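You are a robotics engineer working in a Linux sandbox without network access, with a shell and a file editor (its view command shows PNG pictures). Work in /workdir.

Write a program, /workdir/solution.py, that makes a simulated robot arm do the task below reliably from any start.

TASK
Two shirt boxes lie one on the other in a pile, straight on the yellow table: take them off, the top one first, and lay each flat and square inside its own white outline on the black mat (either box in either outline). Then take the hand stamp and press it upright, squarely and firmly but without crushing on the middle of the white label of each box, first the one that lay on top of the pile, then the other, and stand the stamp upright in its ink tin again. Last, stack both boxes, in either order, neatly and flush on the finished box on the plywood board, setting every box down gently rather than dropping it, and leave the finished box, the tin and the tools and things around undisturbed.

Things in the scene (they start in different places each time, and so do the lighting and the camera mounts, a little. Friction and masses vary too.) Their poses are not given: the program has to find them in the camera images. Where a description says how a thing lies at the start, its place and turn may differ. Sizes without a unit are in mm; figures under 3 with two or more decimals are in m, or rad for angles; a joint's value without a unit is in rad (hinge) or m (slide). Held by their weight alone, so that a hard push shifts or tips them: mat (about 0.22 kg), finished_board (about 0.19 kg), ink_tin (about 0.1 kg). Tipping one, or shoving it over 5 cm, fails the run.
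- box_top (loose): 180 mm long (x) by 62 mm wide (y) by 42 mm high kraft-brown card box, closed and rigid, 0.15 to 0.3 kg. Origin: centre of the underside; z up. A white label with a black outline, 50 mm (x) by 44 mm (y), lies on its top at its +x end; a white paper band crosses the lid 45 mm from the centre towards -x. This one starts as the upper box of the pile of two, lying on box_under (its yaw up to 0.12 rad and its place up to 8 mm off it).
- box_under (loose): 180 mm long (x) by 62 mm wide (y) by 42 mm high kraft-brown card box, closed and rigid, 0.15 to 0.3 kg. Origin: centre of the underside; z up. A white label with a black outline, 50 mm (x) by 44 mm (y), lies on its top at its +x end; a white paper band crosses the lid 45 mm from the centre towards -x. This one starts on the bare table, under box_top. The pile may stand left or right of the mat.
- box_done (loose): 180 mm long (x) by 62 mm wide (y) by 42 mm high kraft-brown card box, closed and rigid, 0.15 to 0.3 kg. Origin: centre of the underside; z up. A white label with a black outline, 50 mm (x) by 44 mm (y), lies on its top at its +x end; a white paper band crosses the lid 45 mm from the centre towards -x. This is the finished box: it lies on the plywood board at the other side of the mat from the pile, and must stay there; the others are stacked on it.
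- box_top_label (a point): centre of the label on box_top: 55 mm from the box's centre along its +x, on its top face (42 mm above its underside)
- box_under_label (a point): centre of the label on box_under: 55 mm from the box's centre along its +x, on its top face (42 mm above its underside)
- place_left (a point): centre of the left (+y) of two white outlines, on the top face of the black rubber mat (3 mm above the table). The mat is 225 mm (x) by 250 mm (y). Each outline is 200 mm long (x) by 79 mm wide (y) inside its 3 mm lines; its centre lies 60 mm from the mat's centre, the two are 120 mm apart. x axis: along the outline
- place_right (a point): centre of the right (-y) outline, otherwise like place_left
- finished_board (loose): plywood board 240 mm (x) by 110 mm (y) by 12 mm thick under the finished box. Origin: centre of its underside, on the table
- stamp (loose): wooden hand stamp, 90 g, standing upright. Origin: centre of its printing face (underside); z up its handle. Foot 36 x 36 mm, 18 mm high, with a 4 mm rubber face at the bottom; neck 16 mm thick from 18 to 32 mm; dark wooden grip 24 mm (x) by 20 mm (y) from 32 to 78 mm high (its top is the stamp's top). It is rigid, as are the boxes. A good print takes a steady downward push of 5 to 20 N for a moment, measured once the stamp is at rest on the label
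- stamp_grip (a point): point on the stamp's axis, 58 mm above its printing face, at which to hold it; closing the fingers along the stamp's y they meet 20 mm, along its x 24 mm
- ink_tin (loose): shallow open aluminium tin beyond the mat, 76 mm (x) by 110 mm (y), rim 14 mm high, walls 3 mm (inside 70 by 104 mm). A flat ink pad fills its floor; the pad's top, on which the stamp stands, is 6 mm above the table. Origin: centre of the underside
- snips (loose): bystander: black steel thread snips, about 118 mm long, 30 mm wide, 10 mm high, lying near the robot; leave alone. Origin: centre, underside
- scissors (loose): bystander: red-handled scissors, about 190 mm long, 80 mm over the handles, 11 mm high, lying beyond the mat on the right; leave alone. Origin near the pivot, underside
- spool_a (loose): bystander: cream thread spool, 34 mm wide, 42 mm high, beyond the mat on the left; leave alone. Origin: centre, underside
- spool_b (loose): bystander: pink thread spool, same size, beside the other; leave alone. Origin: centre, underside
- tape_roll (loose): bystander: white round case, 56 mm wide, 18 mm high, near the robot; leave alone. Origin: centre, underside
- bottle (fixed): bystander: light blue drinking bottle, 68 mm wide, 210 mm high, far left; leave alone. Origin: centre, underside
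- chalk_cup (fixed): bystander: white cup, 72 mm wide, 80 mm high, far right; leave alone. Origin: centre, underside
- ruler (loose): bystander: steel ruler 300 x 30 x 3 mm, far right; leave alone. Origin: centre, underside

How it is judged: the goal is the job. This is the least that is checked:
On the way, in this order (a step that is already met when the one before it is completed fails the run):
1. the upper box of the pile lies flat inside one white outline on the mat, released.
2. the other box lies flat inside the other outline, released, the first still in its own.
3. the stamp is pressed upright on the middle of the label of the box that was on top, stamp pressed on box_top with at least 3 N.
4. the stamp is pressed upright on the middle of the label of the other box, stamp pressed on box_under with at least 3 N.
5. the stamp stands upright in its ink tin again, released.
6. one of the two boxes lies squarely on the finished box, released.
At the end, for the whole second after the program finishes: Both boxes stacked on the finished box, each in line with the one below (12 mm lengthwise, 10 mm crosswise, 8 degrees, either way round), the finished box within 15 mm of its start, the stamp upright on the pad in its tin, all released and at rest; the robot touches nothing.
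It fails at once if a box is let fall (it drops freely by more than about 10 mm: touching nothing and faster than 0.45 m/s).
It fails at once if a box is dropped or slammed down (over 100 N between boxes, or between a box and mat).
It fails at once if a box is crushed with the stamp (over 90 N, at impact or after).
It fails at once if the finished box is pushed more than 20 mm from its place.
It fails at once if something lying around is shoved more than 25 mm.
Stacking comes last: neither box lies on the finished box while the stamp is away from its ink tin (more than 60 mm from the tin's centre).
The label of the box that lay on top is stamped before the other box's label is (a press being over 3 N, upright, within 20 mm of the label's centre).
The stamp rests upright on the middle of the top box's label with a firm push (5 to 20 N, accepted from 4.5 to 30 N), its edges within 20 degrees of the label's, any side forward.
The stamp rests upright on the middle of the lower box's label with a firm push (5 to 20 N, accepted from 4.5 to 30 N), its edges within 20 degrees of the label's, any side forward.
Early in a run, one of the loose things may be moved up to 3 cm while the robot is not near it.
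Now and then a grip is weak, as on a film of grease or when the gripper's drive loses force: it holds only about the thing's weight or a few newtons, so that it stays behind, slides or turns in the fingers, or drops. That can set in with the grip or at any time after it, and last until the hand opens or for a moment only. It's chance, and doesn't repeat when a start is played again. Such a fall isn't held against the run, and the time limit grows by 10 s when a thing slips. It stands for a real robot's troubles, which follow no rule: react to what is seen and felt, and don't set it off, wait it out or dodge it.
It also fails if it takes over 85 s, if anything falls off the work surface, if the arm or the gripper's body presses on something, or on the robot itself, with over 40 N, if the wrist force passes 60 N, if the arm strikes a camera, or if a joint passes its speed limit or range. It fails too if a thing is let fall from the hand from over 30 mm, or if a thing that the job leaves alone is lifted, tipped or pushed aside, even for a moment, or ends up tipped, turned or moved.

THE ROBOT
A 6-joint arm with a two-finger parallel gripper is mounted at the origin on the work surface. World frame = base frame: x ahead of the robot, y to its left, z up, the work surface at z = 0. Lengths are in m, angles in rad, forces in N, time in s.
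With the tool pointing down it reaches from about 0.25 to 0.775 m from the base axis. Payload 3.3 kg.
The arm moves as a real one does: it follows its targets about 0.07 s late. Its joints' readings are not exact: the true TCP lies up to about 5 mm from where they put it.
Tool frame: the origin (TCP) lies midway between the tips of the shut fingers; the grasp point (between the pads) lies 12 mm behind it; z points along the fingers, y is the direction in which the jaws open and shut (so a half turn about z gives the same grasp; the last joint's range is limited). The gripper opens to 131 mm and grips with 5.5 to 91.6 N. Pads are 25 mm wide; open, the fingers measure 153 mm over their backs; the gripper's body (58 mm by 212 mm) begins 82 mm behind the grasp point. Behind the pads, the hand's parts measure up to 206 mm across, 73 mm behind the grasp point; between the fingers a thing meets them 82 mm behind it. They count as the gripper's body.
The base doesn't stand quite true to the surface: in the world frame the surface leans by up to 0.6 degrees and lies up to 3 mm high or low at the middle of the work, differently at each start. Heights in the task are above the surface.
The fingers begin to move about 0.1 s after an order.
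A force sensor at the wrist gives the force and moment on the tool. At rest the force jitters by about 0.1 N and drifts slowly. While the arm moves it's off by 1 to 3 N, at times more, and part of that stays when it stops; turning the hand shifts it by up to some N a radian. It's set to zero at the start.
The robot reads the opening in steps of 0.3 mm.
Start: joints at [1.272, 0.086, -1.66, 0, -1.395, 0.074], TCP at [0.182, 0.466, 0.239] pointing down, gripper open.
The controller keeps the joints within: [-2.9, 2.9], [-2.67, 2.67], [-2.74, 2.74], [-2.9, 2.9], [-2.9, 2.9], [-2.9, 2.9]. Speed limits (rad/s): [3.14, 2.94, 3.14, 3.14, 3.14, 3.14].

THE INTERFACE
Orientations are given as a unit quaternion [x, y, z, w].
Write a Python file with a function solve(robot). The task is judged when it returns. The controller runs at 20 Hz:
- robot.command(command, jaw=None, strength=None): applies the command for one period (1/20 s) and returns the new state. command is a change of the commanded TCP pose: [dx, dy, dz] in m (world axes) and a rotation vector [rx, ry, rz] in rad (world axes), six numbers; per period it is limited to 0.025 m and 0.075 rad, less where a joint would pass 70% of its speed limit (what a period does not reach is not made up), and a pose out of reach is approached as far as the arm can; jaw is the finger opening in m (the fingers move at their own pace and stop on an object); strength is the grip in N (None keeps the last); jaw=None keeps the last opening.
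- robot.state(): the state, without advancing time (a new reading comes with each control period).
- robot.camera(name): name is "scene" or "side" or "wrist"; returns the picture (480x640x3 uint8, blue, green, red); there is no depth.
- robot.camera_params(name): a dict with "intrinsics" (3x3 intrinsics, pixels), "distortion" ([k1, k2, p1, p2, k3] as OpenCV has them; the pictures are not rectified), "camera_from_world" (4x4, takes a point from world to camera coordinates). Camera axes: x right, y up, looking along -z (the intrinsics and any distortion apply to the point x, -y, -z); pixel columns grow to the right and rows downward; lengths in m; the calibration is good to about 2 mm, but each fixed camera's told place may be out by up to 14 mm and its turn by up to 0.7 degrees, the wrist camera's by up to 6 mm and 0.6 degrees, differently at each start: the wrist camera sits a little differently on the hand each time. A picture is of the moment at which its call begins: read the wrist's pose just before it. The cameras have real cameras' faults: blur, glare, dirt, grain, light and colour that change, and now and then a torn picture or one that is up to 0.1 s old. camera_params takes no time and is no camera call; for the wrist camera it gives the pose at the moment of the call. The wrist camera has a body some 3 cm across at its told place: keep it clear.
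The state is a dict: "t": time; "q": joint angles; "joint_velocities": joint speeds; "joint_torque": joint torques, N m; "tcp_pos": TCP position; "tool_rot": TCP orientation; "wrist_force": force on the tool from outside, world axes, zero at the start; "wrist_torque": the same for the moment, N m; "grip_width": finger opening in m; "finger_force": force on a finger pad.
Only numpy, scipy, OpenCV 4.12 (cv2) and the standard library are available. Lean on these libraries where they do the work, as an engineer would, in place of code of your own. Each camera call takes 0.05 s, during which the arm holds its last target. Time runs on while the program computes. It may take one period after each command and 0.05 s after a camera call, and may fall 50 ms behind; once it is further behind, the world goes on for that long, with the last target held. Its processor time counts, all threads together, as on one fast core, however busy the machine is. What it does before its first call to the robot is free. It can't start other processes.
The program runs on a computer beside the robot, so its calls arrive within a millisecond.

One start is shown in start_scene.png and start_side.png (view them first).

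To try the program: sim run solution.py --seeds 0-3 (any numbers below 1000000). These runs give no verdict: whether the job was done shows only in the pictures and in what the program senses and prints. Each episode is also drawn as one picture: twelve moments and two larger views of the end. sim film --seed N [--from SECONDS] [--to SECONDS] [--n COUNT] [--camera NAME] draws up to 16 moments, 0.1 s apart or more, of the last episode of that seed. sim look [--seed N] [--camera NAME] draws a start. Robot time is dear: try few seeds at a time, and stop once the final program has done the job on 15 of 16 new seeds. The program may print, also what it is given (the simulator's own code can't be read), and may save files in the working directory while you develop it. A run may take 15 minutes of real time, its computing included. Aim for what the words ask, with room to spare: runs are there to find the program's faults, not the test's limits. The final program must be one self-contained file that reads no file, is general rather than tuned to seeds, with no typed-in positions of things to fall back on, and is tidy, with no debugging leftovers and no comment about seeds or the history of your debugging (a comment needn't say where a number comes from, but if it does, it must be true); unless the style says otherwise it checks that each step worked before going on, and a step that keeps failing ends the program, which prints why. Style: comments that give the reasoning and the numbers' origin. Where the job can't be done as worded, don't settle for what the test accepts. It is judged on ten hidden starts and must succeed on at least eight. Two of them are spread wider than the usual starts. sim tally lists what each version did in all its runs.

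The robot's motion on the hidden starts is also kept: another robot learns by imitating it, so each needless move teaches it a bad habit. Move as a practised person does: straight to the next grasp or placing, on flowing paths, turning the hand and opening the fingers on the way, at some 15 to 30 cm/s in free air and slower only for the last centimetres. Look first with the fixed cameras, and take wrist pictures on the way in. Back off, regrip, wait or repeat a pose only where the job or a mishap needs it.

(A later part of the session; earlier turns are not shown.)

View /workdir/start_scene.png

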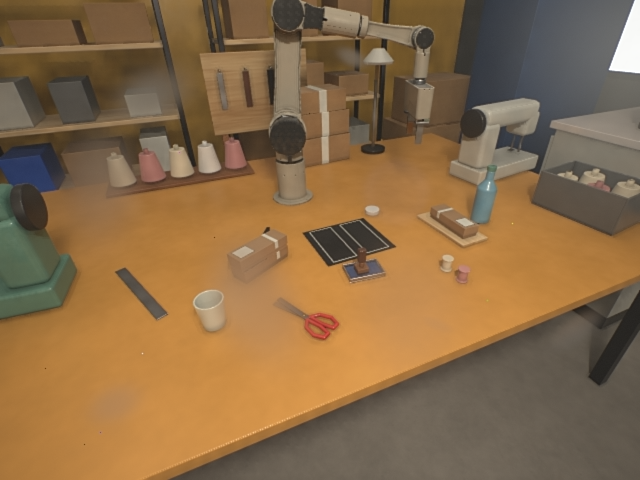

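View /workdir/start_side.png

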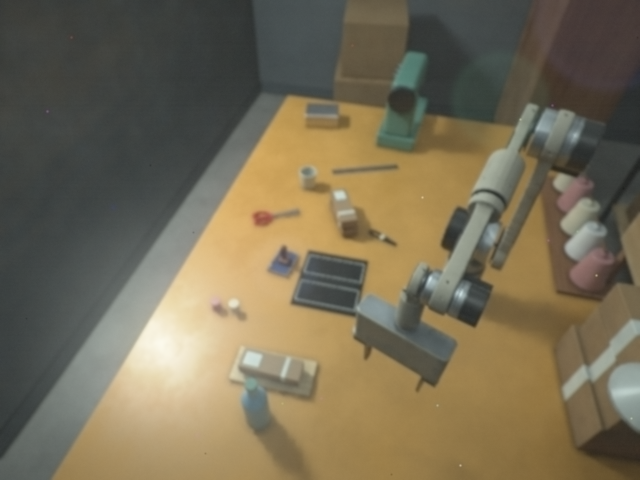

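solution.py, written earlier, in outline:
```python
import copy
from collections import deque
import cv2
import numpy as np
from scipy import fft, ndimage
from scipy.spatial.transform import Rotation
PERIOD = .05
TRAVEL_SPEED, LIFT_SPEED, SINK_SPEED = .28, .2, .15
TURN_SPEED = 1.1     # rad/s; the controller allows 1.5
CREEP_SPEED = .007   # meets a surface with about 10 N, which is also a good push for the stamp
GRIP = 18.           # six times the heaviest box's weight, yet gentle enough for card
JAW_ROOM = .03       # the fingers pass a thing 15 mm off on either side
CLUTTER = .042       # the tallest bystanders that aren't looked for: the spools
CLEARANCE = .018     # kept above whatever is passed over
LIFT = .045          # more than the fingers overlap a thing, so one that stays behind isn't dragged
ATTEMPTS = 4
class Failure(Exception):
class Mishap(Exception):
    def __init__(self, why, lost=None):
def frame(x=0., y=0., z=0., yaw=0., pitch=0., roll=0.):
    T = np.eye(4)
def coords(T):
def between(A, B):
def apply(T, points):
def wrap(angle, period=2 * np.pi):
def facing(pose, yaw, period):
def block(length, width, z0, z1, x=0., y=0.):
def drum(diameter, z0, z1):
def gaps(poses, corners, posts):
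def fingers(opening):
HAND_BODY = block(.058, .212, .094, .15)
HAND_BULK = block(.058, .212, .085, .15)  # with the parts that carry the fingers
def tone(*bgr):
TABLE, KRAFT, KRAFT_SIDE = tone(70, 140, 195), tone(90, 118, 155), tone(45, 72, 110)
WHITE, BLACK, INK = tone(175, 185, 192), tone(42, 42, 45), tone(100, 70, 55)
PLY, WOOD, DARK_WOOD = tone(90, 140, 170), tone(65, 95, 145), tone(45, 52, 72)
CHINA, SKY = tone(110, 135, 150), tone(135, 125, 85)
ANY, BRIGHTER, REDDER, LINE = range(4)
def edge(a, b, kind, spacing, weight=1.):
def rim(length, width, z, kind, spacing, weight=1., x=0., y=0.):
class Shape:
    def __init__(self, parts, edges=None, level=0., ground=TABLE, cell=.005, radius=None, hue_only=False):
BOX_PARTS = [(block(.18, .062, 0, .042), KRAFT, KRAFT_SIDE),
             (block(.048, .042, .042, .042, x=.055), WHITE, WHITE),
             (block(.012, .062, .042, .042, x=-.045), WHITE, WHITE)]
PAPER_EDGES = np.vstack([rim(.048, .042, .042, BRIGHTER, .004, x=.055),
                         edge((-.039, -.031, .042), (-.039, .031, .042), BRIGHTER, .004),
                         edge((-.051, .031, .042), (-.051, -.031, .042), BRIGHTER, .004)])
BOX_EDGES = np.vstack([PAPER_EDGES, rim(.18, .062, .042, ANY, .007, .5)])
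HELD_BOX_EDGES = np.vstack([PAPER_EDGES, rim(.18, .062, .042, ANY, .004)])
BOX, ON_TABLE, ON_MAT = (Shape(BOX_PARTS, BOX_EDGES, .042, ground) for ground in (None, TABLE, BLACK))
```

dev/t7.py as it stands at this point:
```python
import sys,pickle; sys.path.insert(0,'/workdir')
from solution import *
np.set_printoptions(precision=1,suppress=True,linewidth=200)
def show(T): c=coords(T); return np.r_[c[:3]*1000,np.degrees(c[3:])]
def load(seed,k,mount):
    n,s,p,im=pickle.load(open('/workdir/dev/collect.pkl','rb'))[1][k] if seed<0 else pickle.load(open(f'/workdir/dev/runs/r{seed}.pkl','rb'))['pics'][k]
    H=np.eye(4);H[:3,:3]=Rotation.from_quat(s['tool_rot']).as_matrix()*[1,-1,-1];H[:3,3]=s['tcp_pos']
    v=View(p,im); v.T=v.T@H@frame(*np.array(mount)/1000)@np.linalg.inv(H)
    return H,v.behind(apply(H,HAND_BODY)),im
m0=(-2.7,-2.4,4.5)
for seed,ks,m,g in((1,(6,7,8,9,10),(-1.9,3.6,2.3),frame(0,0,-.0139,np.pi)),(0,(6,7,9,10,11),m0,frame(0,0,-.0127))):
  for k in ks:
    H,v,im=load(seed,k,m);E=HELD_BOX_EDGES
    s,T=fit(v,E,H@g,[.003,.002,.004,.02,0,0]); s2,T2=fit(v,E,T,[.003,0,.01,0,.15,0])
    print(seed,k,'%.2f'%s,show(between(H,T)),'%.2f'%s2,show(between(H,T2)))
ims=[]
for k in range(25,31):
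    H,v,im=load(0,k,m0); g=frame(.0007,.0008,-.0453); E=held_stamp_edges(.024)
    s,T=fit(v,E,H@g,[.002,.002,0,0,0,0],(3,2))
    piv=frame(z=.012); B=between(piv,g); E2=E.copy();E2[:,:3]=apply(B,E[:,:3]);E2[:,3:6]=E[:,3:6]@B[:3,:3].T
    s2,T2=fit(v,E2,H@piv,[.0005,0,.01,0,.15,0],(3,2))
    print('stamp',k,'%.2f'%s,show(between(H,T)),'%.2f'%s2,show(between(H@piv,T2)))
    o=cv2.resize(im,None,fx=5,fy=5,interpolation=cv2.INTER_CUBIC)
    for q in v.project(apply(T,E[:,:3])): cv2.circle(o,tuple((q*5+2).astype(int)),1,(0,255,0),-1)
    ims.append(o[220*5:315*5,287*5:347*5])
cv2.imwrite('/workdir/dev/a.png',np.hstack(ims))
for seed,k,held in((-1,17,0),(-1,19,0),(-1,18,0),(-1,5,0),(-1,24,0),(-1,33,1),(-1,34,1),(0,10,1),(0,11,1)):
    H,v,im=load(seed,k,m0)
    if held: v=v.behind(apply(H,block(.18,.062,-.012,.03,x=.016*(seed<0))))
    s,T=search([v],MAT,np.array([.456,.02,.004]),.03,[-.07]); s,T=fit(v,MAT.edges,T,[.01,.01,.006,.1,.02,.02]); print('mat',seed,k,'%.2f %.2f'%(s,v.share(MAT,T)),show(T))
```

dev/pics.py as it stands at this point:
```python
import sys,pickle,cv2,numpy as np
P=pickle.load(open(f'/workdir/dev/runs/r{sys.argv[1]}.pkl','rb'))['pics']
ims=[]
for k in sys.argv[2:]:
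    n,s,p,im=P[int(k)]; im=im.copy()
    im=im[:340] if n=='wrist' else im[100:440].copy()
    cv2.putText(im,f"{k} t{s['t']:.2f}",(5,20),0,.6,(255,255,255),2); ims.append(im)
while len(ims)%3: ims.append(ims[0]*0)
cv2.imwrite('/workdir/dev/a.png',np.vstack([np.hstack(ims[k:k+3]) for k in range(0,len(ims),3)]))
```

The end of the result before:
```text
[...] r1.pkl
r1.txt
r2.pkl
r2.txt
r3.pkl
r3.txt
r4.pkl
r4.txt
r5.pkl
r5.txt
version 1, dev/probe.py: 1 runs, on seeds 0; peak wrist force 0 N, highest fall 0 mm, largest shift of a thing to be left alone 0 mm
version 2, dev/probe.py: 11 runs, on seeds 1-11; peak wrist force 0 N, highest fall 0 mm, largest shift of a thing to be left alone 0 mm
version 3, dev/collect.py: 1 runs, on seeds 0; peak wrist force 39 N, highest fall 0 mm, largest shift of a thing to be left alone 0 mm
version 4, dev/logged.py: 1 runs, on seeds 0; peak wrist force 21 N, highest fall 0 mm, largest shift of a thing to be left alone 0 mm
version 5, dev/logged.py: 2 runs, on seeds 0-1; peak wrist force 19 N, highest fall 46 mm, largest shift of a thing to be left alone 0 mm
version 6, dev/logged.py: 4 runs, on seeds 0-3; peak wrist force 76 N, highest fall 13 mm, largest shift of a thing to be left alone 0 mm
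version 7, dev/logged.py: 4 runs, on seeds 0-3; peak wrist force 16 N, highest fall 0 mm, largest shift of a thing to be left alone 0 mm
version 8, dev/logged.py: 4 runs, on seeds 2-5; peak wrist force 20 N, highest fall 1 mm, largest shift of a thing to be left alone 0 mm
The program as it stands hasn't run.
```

```bash
cd /workdir && cat -n solution.py | sed -n '663,668p;889,1100p'
```

```bash
cd /workdir && cat dev/runs/r2.txt | cut -c1-230
```

```text
   663	    def find_box(self, box, view):
   664	        """A fallen box may lie on the table or the mat, on other boxes, or aslant with one end on them."""
   665	        others = [other for other in (self.top, self.under, self.done) if other is not box]
   666	        table, found = self.table_height(*box.pose[:2, 3]), [(0., box.pose)]
   667	        box.shape = BOX
   668	        for z in table + np.array([.002, .025, .048, .096]):
   889	
   890	    def touch_down(self, target, offset):
   891	        """Bring the load down onto `offset` from the target; returns the force from before the contact."""
   892	        period = np.pi / 2 if self.held is self.stamp else np.pi
   893	        heading = coords(self.mat.pose)[3] + coords(self.grip)[3]
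   894	
   895	        def goal():
   896	            place = target.pose @ offset
   897	            if target is self.done:  # seen only from aside, where its height errs by up to 5 mm
   898	                place[2, 3] = (place[2, 3] + 2 * (self.table_height(*place[:2, 3]) + .054)) / 3
   899	            return facing(place, heading, period) @ np.linalg.inv(self.grip)
   900	
   901	        rest = self.approach(target, goal, CLEARANCE, .004 if target is self.done else .003)
   902	        early = self.arm.hand[2, 3] - goal()[2, 3]
   903	        if early > .007 and self.held is self.stamp:
   904	            self.slipped = True
   905	        elif early > .007:  # never let go in the air: has the box slid down, or is something in the way?
   906	            self.check_grip(self.picture())
   907	            if self.arm.hand[2, 3] - goal()[2, 3] > .007:
   908	                raise Mishap(f"the {self.held.name} met something {early * 1000:.0f} mm too high")
   909	        self.rest = frame(*coords(self.arm.hand @ self.grip)[:4])
   910	        if self.held is self.stamp:
   911	            self.rest[2, 3] = (target.pose @ offset)[2, 3]
   912	        return rest
   913	
   914	    def release(self, shape):
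   915	        """Open the fingers; the thing, which now looks like `shape`, stays where it was set down."""
   916	        arm, thing = self.arm, self.held
   917	        arm.jaw, self.held, self.shaken = self.grip_width + JAW_ROOM, None, False
   918	        thing.shape, thing.tilted = shape, False
   919	        thing.put(self.rest)
   920	        self.clear_at = apply(self.rest, shape.parts[-1][0])[:, 2].max()
   921	        for _ in range(20):
   922	            arm.step()
   923	            if arm.opening > self.grip_width + .003:
   924	                return
   925	        raise Failure("the fingers do not open")
   926	
   927	    def lies_true(self, box, place):
   928	        """Whether every corner is within 6.5 mm of its place; outline and stack allow 8.5 mm or more."""
   929	        error = between(facing(place, coords(box.pose)[3], np.pi), box.pose)
   930	        return bool(box.sightings) and not box.tilted and abs(apply(error, LID) - LID)[:, :2].max() < .0065 \
   931	            and abs(error[2, 3]) < .012
   932	
   933	    # -- the steps
   934	
   935	    def lay(self, box, target, offset):
   936	        if self.held is None and self.lies_true(box, target.pose @ offset):
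   937	            return
   938	        self.pick(box)
   939	        self.touch_down(target, offset)
   940	        self.release(ON_MAT if target is self.mat else BOX)
   941	
   942	        # While the fingers open, one still picture shows how the box has come to lie.
   943	        view = self.picture()
   944	        support, pose = fit(view, HELD_BOX_EDGES, box.pose, [.005, .005, .002, .05, 0, 0])
   945	        if support < .35:
   946	            raise Mishap(f"the {box.name} is not where it was set down", box)
   947	        box.put(pose)
   948	        if target is self.mat:
   949	            self.table_points.append(pose[:3, 3] - [0, 0, .003])
   950	            support, pose = fit(self.unhidden(view, target), MAT.edges, target.pose, [.003, .003, .003, .02, 0, 0])
   951	            if support > .7:
   952	                target.put(pose)
   953	        if target is self.mat and box is self.under:  # has its neighbour been moved meanwhile?
   954	            support, pose = self.measure(self.top, view)
   955	            if support > .6 and np.linalg.norm((pose - self.top.pose)[:2, 3]) > .006:
   956	                self.top.put(pose)
   957	        if not self.lies_true(box, target.pose @ offset):
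   958	            raise Mishap(f"the {box.name} does not lie true")
   959	
   960	    def press(self, box):
   961	        arm = self.arm
   962	        self.pick(self.stamp)
   963	        rest = self.touch_down(box, frame(.055, 0, .042))
   964	        contact, steady = arm.sent[2], 0
   965	        while rest is not None and not self.slipped:
   966	            self.step()
   967	            push, depth = arm.load - rest, contact - arm.lead[2]
   968	            # The joints' friction holds the force of the contact; leaning on adds only 2 N per mm.
   969	            trim = .0002 if push < 7 and depth < .002 else -.0002 if push > 19 and depth > -.005 else 0
   970	            arm.lead = arm.lead - [0, 0, trim, 0, 0, 0]
   971	            steady = steady + 1 if 5.5 < push < 20 else 0
   972	            if steady >= 12:  # 0.6 s
   973	                return
   974	            if not steady and arm.idle:
   975	                break
   976	            self.slipped = push < 2 or contact - arm.hand[2, 3] > .003
   977	        # The stamp stands on the label, so it can be let go and gripped afresh.
   978	        self.release(STAMP)
   979	        raise Mishap(f"the stamp gave way in the fingers on the {box.name}")
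   980	
   981	    def put_stamp_back(self):
   982	        stamp = self.stamp
   983	        if self.held or stamp.shape is not IN_TIN or not stamp.sightings:
   984	            self.pick(stamp)
   985	            self.touch_down(self.tin, frame(z=.006))
   986	            self.release(IN_TIN)
   987	        # See on the way to the first box that it has stayed upright.
   988	        self.arm.route = self.route_over(coords(self.grasp_pose(self.top, self.heading(self.top))), .075)
   989	        while self.arm.hand[2, 3] < self.clear_at:
   990	            self.step()
   991	        if not any(self.sight(stamp, self.picture()) for _ in range(3)):
   992	            raise Mishap("the stamp does not stand in its tin", stamp)
   993	
   994	    def withdraw(self):
   995	        arm = self.arm
   996	        arm.route = [(np.r_[arm.lead[:2], max(arm.lead[2], self.clear_at + CLEARANCE), arm.lead[3:]], LIFT_SPEED)]
   997	        while not arm.idle:
   998	            arm.step()
   999	
  1000	    def persist(self, step, *args):
  1001	        lost = None
  1002	        for _ in range(ATTEMPTS):
  1003	            try:
  1004	                if lost:
  1005	                    self.find(lost)
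  1006	                return step(*args)
  1007	            except Mishap as mishap:
  1008	                print(f"{self.arm.state['t']:.1f} s: {mishap}")
  1009	                lost, why, self.shaken = mishap.lost, mishap, True
  1010	        raise Failure(f"{ATTEMPTS} tries at one step failed; last, {why}")
  1011	
  1012	    def run(self):
  1013	        self.persist(self.survey)
  1014	        # The top box goes to the far outline and is stacked first, so no box passes over the other.
  1015	        far, near = frame(y=-.06 * self.pile_side), frame(y=.06 * self.pile_side)
  1016	        self.persist(self.lay, self.top, self.mat, far)
  1017	        self.persist(self.lay, self.under, self.mat, near)
  1018	        self.persist(self.lay, self.top, self.mat, far)  # does nothing unless it has been moved
  1019	        self.persist(self.press, self.top)
  1020	        self.persist(self.press, self.under)
  1021	        self.persist(self.put_stamp_back)
  1022	        self.persist(self.lay, self.top, self.done, frame(z=.042))
  1023	        self.persist(self.lay, self.under, self.top, frame(z=.042))
  1024	        self.withdraw()
  1025	
  1026	
  1027	def solve(robot):
  1028	    try:
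  1029	        Job(robot).run()
  1030	    except Failure as why:
  1031	        print("Stopped:", why)
```

```text
0.05 PIC 0 scene
0.10 PIC 1 side
0.15 PIC 2 wrist
0.38 survey 
    mat [ 510.4 -112.     3.    -3.2] 
    top box [ 450.  -382.    42.     9.9] 
    finished box [396. 238.  12.   0.] 
    ink tin [703.1 -42.    0.    0. ] 
 [[ 514.8  545.2   34.   170. ]
 [ 514.8  545.2   18.   210. ]
 [ 686.  -472.8   36.    80. ]] [-3.7 -1.1 -0.5 -0.   0.   0. ]
3.23 PIC 3 wrist
3.23   sight top box False score 0.77 sup 0.77 [ 428.6 -418.1   36.8   11.     0.     0. ] -> [ 428.5 -416.7   37.    11.1] hand [ 392.1 -205.8  152.8   22. ] v [  86.1 -271.8  -32.5]
3.43 PIC 4 wrist
3.43   sight top box True score 0.77 sup 0.79 [ 427.9 -407.6   37.    11.5    0.     0. ] -> [ 428.  -411.    37.1   11.4] hand [ 408.  -257.6  146.4   18.5] v [  87.2 -294.9  -27.6]
4.03 PIC 5 wrist
4.03   sight top box True score 0.63 sup 0.92 [ 428.3 -404.2   37.7   11.9    0.     0. ] -> [ 428.1 -403.6   38.1   11.9] hand [ 426.8 -406.3  116.8   11.5] v [  -2.1 -106.8 -111.3]
4.93 PIC 6 wrist
4.98 CLOSED top box ff 17.97 61.98 sup 0.84 [  0.9   0.6 -11.7  -0.    0.   -0. ] expected [  0.3  -0.1 -13.4   0.    0.    0. ]
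6.13 PIC 7 wrist
6.13   grip sup 0.78  [  0.9   0.6 -11.7  -0.    0.   -0. ]
6.13   sight mat False score 0.74 sup 0.88 [ 511.7 -119.4    4.3   -3.4    0.     0. ] -> [ 511.2 -120.7    4.4   -3.4] hand [ 471.8 -229.8   88.     4.3] v [ 69.1 281.2 -19.7]
6.33 PIC 8 wrist
6.33   grip sup 0.90  [  0.9   0.6 -11.7  -0.    0.   -0. ]
6.33   sight mat True score 0.71 sup 1.00 [ 511.3 -119.     4.1   -3.6    0.    -0. ] -> [ 511.  -120.6    4.2   -3.4] hand [ 485.1 -175.9   84.3    1.9] v [ 79.3 302.3 -21.7]
6.78 PIC 9 wrist
6.78   grip sup 0.99  [  0.9   0.6 -11.7  -0.    0.   -0. ]
6.78   sight mat True score 0.88 sup 1.00 [ 510.4 -119.2    3.9   -3.6    0.     0. ] -> [ 510.6 -120.2    4.3   -3.5] hand [513.3 -65.3  71.   -2.8] v [ 50.  145.4 -80.1]
7.98 TOUCH top box on mat 14.49 rel [ 0.2  0.2 -1.3]
8.23 PIC 10 wrist
8.23 LAID top box sup 1.00 [-0.4 -1.3 -0.9  0.6]
9.38 PIC 11 wrist
9.38   sight lower box False score 0.81 sup 0.82 [ 424.5 -405.5   -3.7   13.8    0.     0. ] -> [ 424.6 -404.    -3.8   13.7] hand [ 471.4 -228.7   76.1    4.2] v [ -69.9 -280.4   20.4]
9.58 PIC 12 wrist
9.58   sight lower box True score 0.79 sup 0.86 [ 425.  -405.4   -4.4   14.    -0.     0. ] -> [ 424.9 -403.9   -4.2   13.8] hand [ 457.7 -282.1   79.5    6.7] v [ -80.  -299.5   21.3]
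10.08 PIC 13 wrist
10.08   sight lower box True score 0.59 sup 0.80 [ 426.1 -403.6   -4.4   14.    -0.     0. ] -> [ 425.9 -403.3   -4.    13.9] hand [ 424.4 -400.9   76.8   13.3] v [ -49.9 -101.1  -85. ]
10.98 PIC 14 wrist
10.98 CLOSED lower box ff 17.96 61.98 sup 0.56 [  0.9   0.7 -11.4   0.    0.    0. ] expected [  0.2  -0.4 -12.7  -0.    0.   -0. ]
11.78 PIC 15 wrist
11.78   grip sup 0.68  [  0.9   0.7 -11.4   0.    0.    0. ]
11.78   sight mat True score 0.75 sup 0.82 [ 511.9 -119.6    4.1   -3.3    0.    -0. ] -> [ 511.2 -119.     3.8   -3.5] hand [ 446.6 -351.1   74.9    9.3] v [ 70.6 295.4  -8.3]
12.48 PIC 16 wrist
12.48   grip sup 0.99  [  0.9   0.7 -11.4   0.    0.    0. ]
12.48   sight mat None score 0.75 sup 0.00 [ 511.2 -119.     3.8   -3.5   -0.    -0. ] -> [ 511.2 -119.     3.8   -3.5] hand [ 508.6 -181.6   67.9   -3.1] v [ 59.6 104.4 -63.4]
13.73 TOUCH lower box on mat 6.85 rel [ 0.2  0.2 -2. ]
13.98 PIC 17 wrist
13.98 LAID lower box sup 0.11 [ 0.2 -0.  -1.3  0.2]
13.98 LAID top box sup 0.11 [-0.1 -1.2 -0.9  0.3]
14.73 PIC 18 wrist
14.73   sight ink tin False score 0.63 sup 0.83 [693.  -59.4   1.2  -3.6   0.    0. ] -> [691.9 -60.3   0.8  -3.7] hand [ 553.  -150.    79.4   -3.2] v [232.7 162.4  67. ]
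14.73   sight stamp False score 0.27 sup 0.57 [697.7 -61.3   6.8 -18.5   0.    0. ] -> [696.6 -62.2   6.5 -18.5] hand [ 553.  -150.    79.4   -3.2] v [232.7 162.4  67. ]
14.93 PIC 19 wrist
14.93   sight ink tin True score 0.69 sup 0.83 [692.7 -59.4   1.3  -3.4  -0.   -0. ] -> [691.7 -60.3   0.9  -3.5] hand [ 596.2 -118.9   90.3   -2.9] v [233.4 171.6  70.9]
14.93   sight stamp None score 0.22 sup 0.15 [697.5 -60.7   6.9 -17.9  -0.   -0. ] -> [696.6 -62.2   6.9 -18.5] hand [ 596.2 -118.9   90.3   -2.9] v [233.4 171.6  70.9]
15.13 PIC 20 wrist
15.13   sight ink tin True score 0.75 sup 0.93 [691.5 -59.3   1.4  -3.5  -0.   -0. ] -> [691.1 -60.    1.   -3.5] hand [643.2 -91.5 103.5  -8.5] v [248.  141.5  74.1]
15.13   sight stamp True score 0.20 sup 0.93 [696.7 -61.6   7.  -17.7  -0.   -0. ] -> [695.9 -62.1   6.6 -18. ] hand [643.2 -91.5 103.5  -8.5] v [248.  141.5  74.1]
15.43 PIC 21 wrist
15.43   sight ink tin True score 0.76 sup 1.00 [691.1 -58.9   1.6  -3.7  -0.   -0. ] -> [690.9 -59.5   1.4  -3.5] hand [696.6 -66.  108.5 -18.1] v [ 58.9  33.3 -56. ]
15.43   sight stamp None score 0.61 sup 0.00 [695.9 -62.1   7.4 -18.   -0.    0. ] -> [695.9 -62.1   7.4 -18. ] hand [696.6 -66.  108.5 -18.1] v [ 58.9  33.3 -56. ]
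16.23 PIC 22 wrist
16.23 CLOSED stamp ff 17.88 20.09 sup 0.00 [  0.6   0.  -45.5   0.   -0.    0. ] expected [  0.6   0.1 -45.5   0.   -0.    0. ]
17.23 PIC 23 wrist
17.23   sight top box None score 0.61 sup 0.00 [514.7 -60.3   2.9  -3.3   0.    0. ] -> [514.7 -60.3   2.9  -3.3] hand [579.2 -59.9 113.4  -4.1] v [-179.4   -2.2    7.9]
17.43 PIC 24 wrist
17.43   grip sup 1.00  [  0.6   0.  -45.5   0.   -0.    0. ]
17.43   sight top box True score 0.61 sup 1.00 [513.2 -60.4   2.9  -3.3   0.    0. ] -> [514.5 -60.3   2.9  -3.3] hand [571.5 -61.2 113.7  -3.1] v [ 12.3 -11.1   0.2]
18.38 TOUCH stamp on top box 7.38 rel [0.2 0.2 0.8]
18.98 PRESSED top box 10.12
18.98 CLOSED stamp ff 17.88 20.09 sup 1.00 [  0.6   0.  -45.5   0.   -0.    0. ] expected [  3.3   2.2 -22.9   0.2  -0.4  -0. ]
19.13 PIC 25 wrist
19.13   sight lower box True score 0.70 sup 0.97 [ 505.5 -181.     0.7   -3.3    0.     0. ] -> [ 507.5 -179.1    2.4   -3.4] hand [569.  -63.3  91.2  -3.3] v [0.1 0.1 0.2]
19.88 PIC 26 wrist
19.88   grip sup 1.00  [  0.6   0.  -45.5   0.   -0.    0. ]
19.88   sight lower box True score 0.70 sup 0.83 [ 506.7 -181.3    2.4   -3.5    0.     0. ] -> [ 507.4 -179.3    2.4   -3.4] hand [ 560.2 -180.8  100.5   -3.6] v [-13.8 -86.5 -69.7]
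20.53 TOUCH stamp on lower box 7.21 rel [0.2 0.1 0.5]
21.13 PRESSED lower box 7.71
21.13 CLOSED stamp ff 17.88 19.81 sup 0.83 [  0.6   0.  -45.5   0.   -0.    0. ] expected [ -1.3   1.5 -35.3  -0.2   0.1   0. ]
21.28 PIC 27 wrist
21.28   sight ink tin True score 0.59 sup 0.98 [692.1 -60.    0.   -3.8  -0.   -0. ] -> [691.  -59.5   1.3  -3.5] hand [ 561.9 -182.4   90.4   -3.4] v [-0.1 -0.  -0.1]
22.23 PIC 28 wrist
22.23   sight ink tin True score 0.81 sup 1.00 [690.7 -59.7   1.3  -4.   -0.   -0. ] -> [690.7 -59.6   1.5  -3.7] hand [689.1 -59.6  95.9  -3.3] v [  51.6   75.4 -105.7]
23.18 TOUCH stamp on ink tin 4.44 rel [ 0.2  0.2 -0.3]
23.93 PIC 29 wrist
23.93   sight ink tin True score 0.81 sup 1.00 [690.5 -59.7   1.2  -3.9  -0.   -0. ] -> [690.8 -59.6   1.4  -3.8] hand [680.3 -59.7 102.1  -3.8] v [-107.7   -4.   149.7]
23.93   sight stamp None score 0.67 sup 0.00 [690.9 -59.4   7.4  -3.7   0.    0. ] -> [690.9 -59.4   7.4  -3.7] hand [680.3 -59.7 102.1  -3.8] v [-107.7   -4.   149.7]
24.03 PIC 30 wrist
24.03   sight ink tin True score 0.78 sup 0.83 [690.9 -59.9   1.5  -3.8  -0.   -0. ] -> [690.9 -59.9   1.2  -3.9] hand [656.3 -59.7 107.   -3.7] v [-239.7   -0.7   49.2]
24.03   sight stamp None score 0.44 sup 0.00 [690.9 -59.4   7.2  -3.7   0.    0. ] -> [690.9 -59.4   7.2  -3.7] hand [656.3 -59.7 107.   -3.7] v [-239.7   -0.7   49.2]
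24.13 PIC 31 wrist
24.13   sight ink tin True score 0.80 sup 1.00 [690.4 -59.9   1.2  -3.9  -0.   -0. ] -> [690.8 -59.9   1.3  -3.9] hand [631.5 -59.8 105.2  -3.7] v [-247.9   -0.7  -18.1]
24.13   sight stamp None score 0.46 sup 0.00 [690.9 -59.4   7.3  -3.7   0.    0. ] -> [690.9 -59.4   7.3  -3.7] hand [631.5 -59.8 105.2  -3.7] v [-247.9   -0.7  -18.1]
25.18 PIC 32 wrist
25.24 FOUND stamp [689.7 -59.    7.3  85.8   0.    0. ]
25.34 PIC 33 wrist
25.34   sight ink tin True score 0.82 sup 0.98 [690.2 -60.2   2.   -4.4  -0.   -0. ] -> [690.8 -59.9   1.3  -4. ] hand [672.1 -59.4 192.7  -3.5] v [-5.6 11.4 -6.4]
25.34   sight stamp None score 0.49 sup 0.00 [689.7 -59.    7.3  85.8   0.    0. ] -> [689.7 -59.    7.3  85.8] hand [672.1 -59.4 192.7  -3.5] v [-5.6 11.4 -6.4]
25.44 PIC 34 wrist
25.44   sight ink tin True score 0.81 sup 1.00 [690.4 -60.2   2.3  -4.   -0.   -0. ] -> [690.7 -60.1   1.8  -4. ] hand [669.3 -58.7 189.6  -3.4] v [-28.5   7.3 -30.5]
25.44   sight stamp None score 0.50 sup 0.00 [689.7 -59.    7.8  85.8   0.    0. ] -> [689.7 -59.    7.8  85.8] hand [669.3 -58.7 189.6  -3.4] v [-28.5   7.3 -30.5]
25.54 PIC 35 wrist
25.54   sight ink tin True score 0.82 sup 1.00 [689.8 -60.2   1.8  -4.2  -0.   -0. ] -> [690.5 -60.1   2.   -4.1] hand [660.7 -58.4 182.2  -3.4] v [-86.1   2.8 -74. ]
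25.54   sight stamp None score 0.54 sup 0.00 [689.7 -59.    8.   85.8   0.    0. ] -> [689.7 -59.    8.   85.8] hand [660.7 -58.4 182.2  -3.4] v [-86.1   2.8 -74. ]
26.34 PIC 36 wrist
26.39 FOUND stamp [690.2 -59.5   8.   -4.1   0.    0. ]
26.49 PIC 37 wrist
26.49   sight ink tin True score 0.81 sup 1.00 [689.7 -60.1   1.5  -3.7  -0.   -0. ] -> [690.2 -60.2   2.   -4.1] hand [670.3 -57.9 190.2  -3.4] v [-1.3  2.4 -0.1]
26.49   sight stamp None score 0.52 sup 0.00 [690.2 -59.5   8.   -4.1   0.    0. ] -> [690.2 -59.5   8.   -4.1] hand [670.3 -57.9 190.2  -3.4] v [-1.3  2.4 -0.1]
26.59 PIC 38 wrist
26.59   sight ink tin True score 0.81 sup 0.98 [689.6 -60.2   2.8  -3.6  -0.   -0. ] -> [690.  -60.2   2.3  -3.9] hand [668.1 -57.8 188.7  -3.3] v [-22.    1.2 -14.4]
26.59   sight stamp None score 0.52 sup 0.00 [690.2 -59.5   8.3  -4.1   0.    0. ] -> [690.2 -59.5   8.3  -4.1] hand [668.1 -57.8 188.7  -3.3] v [-22.    1.2 -14.4]
26.69 PIC 39 wrist
26.69   sight ink tin True score 0.82 sup 1.00 [689.9 -60.2   1.9  -3.5  -0.   -0. ] -> [690.  -60.2   2.2  -3.8] hand [659.8 -57.6 183.2  -3.3] v [-83.    2.6 -55.3]
26.69   sight stamp None score 0.53 sup 0.00 [690.2 -59.5   8.2  -4.1   0.    0. ] -> [690.2 -59.5   8.2  -4.1] hand [659.8 -57.6 183.2  -3.3] v [-83.    2.6 -55.3]
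27.49 PIC 40 wrist
27.49 FOUND stamp [690.1 -59.4   8.2  85.6   0.    0. ]
27.59 PIC 41 wrist
27.59   sight ink tin True score 0.82 sup 1.00 [689.9 -60.2   2.7  -4.   -0.   -0. ] -> [689.9 -60.2   2.3  -3.7] hand [671.1 -57.9 190.9  -3.3] v [-1.6  0.   0. ]
27.59   sight stamp None score 0.50 sup 0.00 [690.1 -59.4   8.3  85.6   0.    0. ] -> [690.1 -59.4   8.3  85.6] hand [671.1 -57.9 190.9  -3.3] v [-1.6  0.   0. ]
27.69 PIC 42 wrist
27.69   sight ink tin True score 0.81 sup 1.00 [690.6 -60.2   3.   -3.9  -0.   -0. ] -> [690.2 -60.2   2.8  -3.8] hand [668.8 -57.8 188.9  -3.3] v [-22.5   0.6 -19.6]
27.69   sight stamp None score 0.50 sup 0.00 [690.1 -59.4   8.8  85.6   0.    0. ] -> [690.1 -59.4   8.8  85.6] hand [668.8 -57.8 188.9  -3.3] v [-22.5   0.6 -19.6]
27.79 PIC 43 wrist
27.79   sight ink tin True score 0.82 sup 1.00 [689.8 -60.2   1.6  -4.   -0.    0. ] -> [690.3 -60.2   2.5  -3.9] hand [660.4 -57.6 183.   -3.3] v [-84.6   2.5 -59.4]
27.79   sight stamp None score 0.52 sup 0.00 [690.1 -59.4   8.5  85.6   0.    0. ] -> [690.1 -59.4   8.5  85.6] hand [660.4 -57.6 183.   -3.3] v [-84.6   2.5 -59.4]
```

```bash
cd /workdir && cat > dev/off.py <<'E'
import sys,pickle,numpy as np,cv2
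sys.path.insert(0,'/workdir')
import solution as S
from solution import *
np.set_printoptions(precision=1,suppress=True,linewidth=200)
def show(T): c = coords(T); return np.r_[c[:3]*1000, np.degrees(c[3:])]
class R:
    def __init__(s,st): s.st=st
    def state(s): return s.st
def load(seed): return pickle.load(open(f'/workdir/dev/runs/r{seed}.pkl','rb'))
def rebuild(L,sn):
    n,st,p,im=L['pics'][sn['pic']]
    j=Job(R(st)); j.mount=sn['mount']; j.grip=sn['grip']
    for k,(pose,shape,ns,tilted) in sn['things'].items():
        t=Thing(k,getattr(S,shape),pose.copy(),np.pi/2 if k=='stamp' else 2*np.pi); t.tilted=tilted
        for _ in range(ns): t.note(pose,np.zeros(6),.1)
        t.pose=pose.copy(); setattr(j,k,t)
    j.held=getattr(j,sn['held'][0]) if sn['held'] else None
    v=j.corrected(View(p,im,sn['hand'])); v.rewind,v.interval=sn['rewind'],sn['interval']
    return j,getattr(j,sn['who']),v,im
def crop(v,im,pose,edges,clear=None,half=40,Z=4,label=''):
    c=v.project(pose[None,:3,3]+[0,0,.02])[0].round().astype(int)
    im=im.copy()
    pad=cv2.copyMakeBorder(im,200,200,200,200,cv2.BORDER_CONSTANT)
    c=np.clip(c,-100,[740,580])
    o=pad[c[1]+200-half:c[1]+200+half,c[0]+200-half:c[0]+200+half]
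    o=cv2.resize(o,None,fx=Z,fy=Z,interpolation=cv2.INTER_CUBIC)
    px=v.project(apply(pose,edges[:,:3])); ok=(clear or v).sees(px[None])[0]
    for q,k in zip(px,ok): cv2.circle(o,tuple(((q-c+half+.5)*Z).astype(int).tolist()),1,(0,255,0) if k else (0,0,255),-1)
    cv2.putText(o,label,(3,14),0,.45,(255,255,255),1)
    return o
def sheet(ims,n=6,fn='/workdir/dev/a.png'):
    while len(ims)%n: ims.append(ims[0]*0)
    cv2.imwrite(fn,np.vstack([np.hstack(ims[k:k+n]) for k in range(0,len(ims),n)]))
E
cat > dev/t8.py <<'E'
from off import *
ims=[]
for seed in (2,3,4,5):
    L=load(seed); k=0
    for sn in L['snap']:
        if sn['who']!='stamp': continue
        k+=1
        if k>9: break
        j,t,v,im=rebuild(L,sn)
        sup,pose=j.measure(t,v)
        cl=j.unhidden(v,t).behind(apply(pose,STAMP_PARTS[1][0]))
        print(seed,sn['pic'],len(t.sightings),'%.2f'%sup,show(pose)[:4],'was %.2f'%sn['result'][0],'share %.2f'%cl.share(t.shape,pose))
        ims.append(crop(v,im,pose,t.shape.edges,cl,half=35,Z=4,label=f"{seed}/{sn['pic']} {sup:.2f}"))
sheet(ims)
E
cd dev && python3 t8.py
```

View /workdir/dev/a.png

```text
2 18 0 0.57 [697.7 -61.3   6.8 -18.5] was 0.57 share 0.69
2 19 1 0.15 [697.5 -60.7   6.9 -17.9] was 0.15 share 0.71
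2 20 1 0.93 [696.7 -61.6   7.  -17.7] was 0.93 share 0.65
2 21 2 0.00 [695.9 -62.1   7.4 -18. ] was 0.00 share 0.71
2 29 1 0.00 [690.9 -59.4   7.4  -3.7] was 0.00 share 0.79
2 30 1 0.00 [690.9 -59.4   7.2  -3.7] was 0.00 share 0.75
2 31 1 0.00 [690.9 -59.4   7.3  -3.7] was 0.00 share 0.77
2 33 1 0.00 [689.7 -59.    7.3  85.8] was 0.00 share 0.77
2 34 1 0.00 [689.7 -59.    7.8  85.8] was 0.00 share 0.77
3 18 0 0.86 [623.7 -26.7   5.1 -12.3] was 0.86 share 0.40
3 19 1 0.71 [623.4 -28.5   5.3 -12.4] was 0.71 share 0.40
3 20 2 0.80 [623.7 -24.7   5.7  -9.2] was 0.80 share 0.69
3 24 1 0.25 [392.   39.1  46.   -0.3] was 0.25 share 0.65
3 25 1 0.77 [387.2  51.7  46.    1.7] was 0.77 share 0.71
3 33 1 0.00 [619.2 -24.1   5.8   6.3] was 0.00 share 0.77
3 34 1 0.00 [619.2 -24.1   5.6   6.3] was 0.00 share 0.77
3 35 1 1.00 [610.3 -20.7   5.    5.7] was 1.00 share 0.79
4 19 0 0.82 [659.7  24.4   7.   -6.1] was 0.82 share 0.71
4 20 1 0.76 [659.3  24.7   7.2  -4.7] was 0.76 share 0.69
4 21 2 0.00 [659.6  24.5   5.8  -5.4] was 0.00 share 0.79
4 29 1 0.00 [659.8  24.6   6.7  -0.1] was 0.00 share 0.77
4 30 1 0.00 [659.8  24.6   7.3  -0.1] was 0.00 share 0.77
4 31 1 0.63 [661.6  26.2   7.3  -1.2] was 0.63 share 1.00
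5 27 0 0.71 [701.7  41.5   6.9  15. ] was 0.71 share 0.69
5 28 1 0.81 [701.9  41.3   6.5  14.9] was 0.81 share 0.67
5 29 2 0.00 [700.7  41.4   7.2  15. ] was 0.00 share 0.77
5 37 1 0.00 [696.9  52.3   7.3   2.4] was 0.00 share 0.69
5 38 1 0.00 [696.9  52.3   6.7   2.4] was 0.00 share 0.62
5 39 1 0.00 [696.9  52.3   6.6   2.4] was 0.00 share 0.77
```

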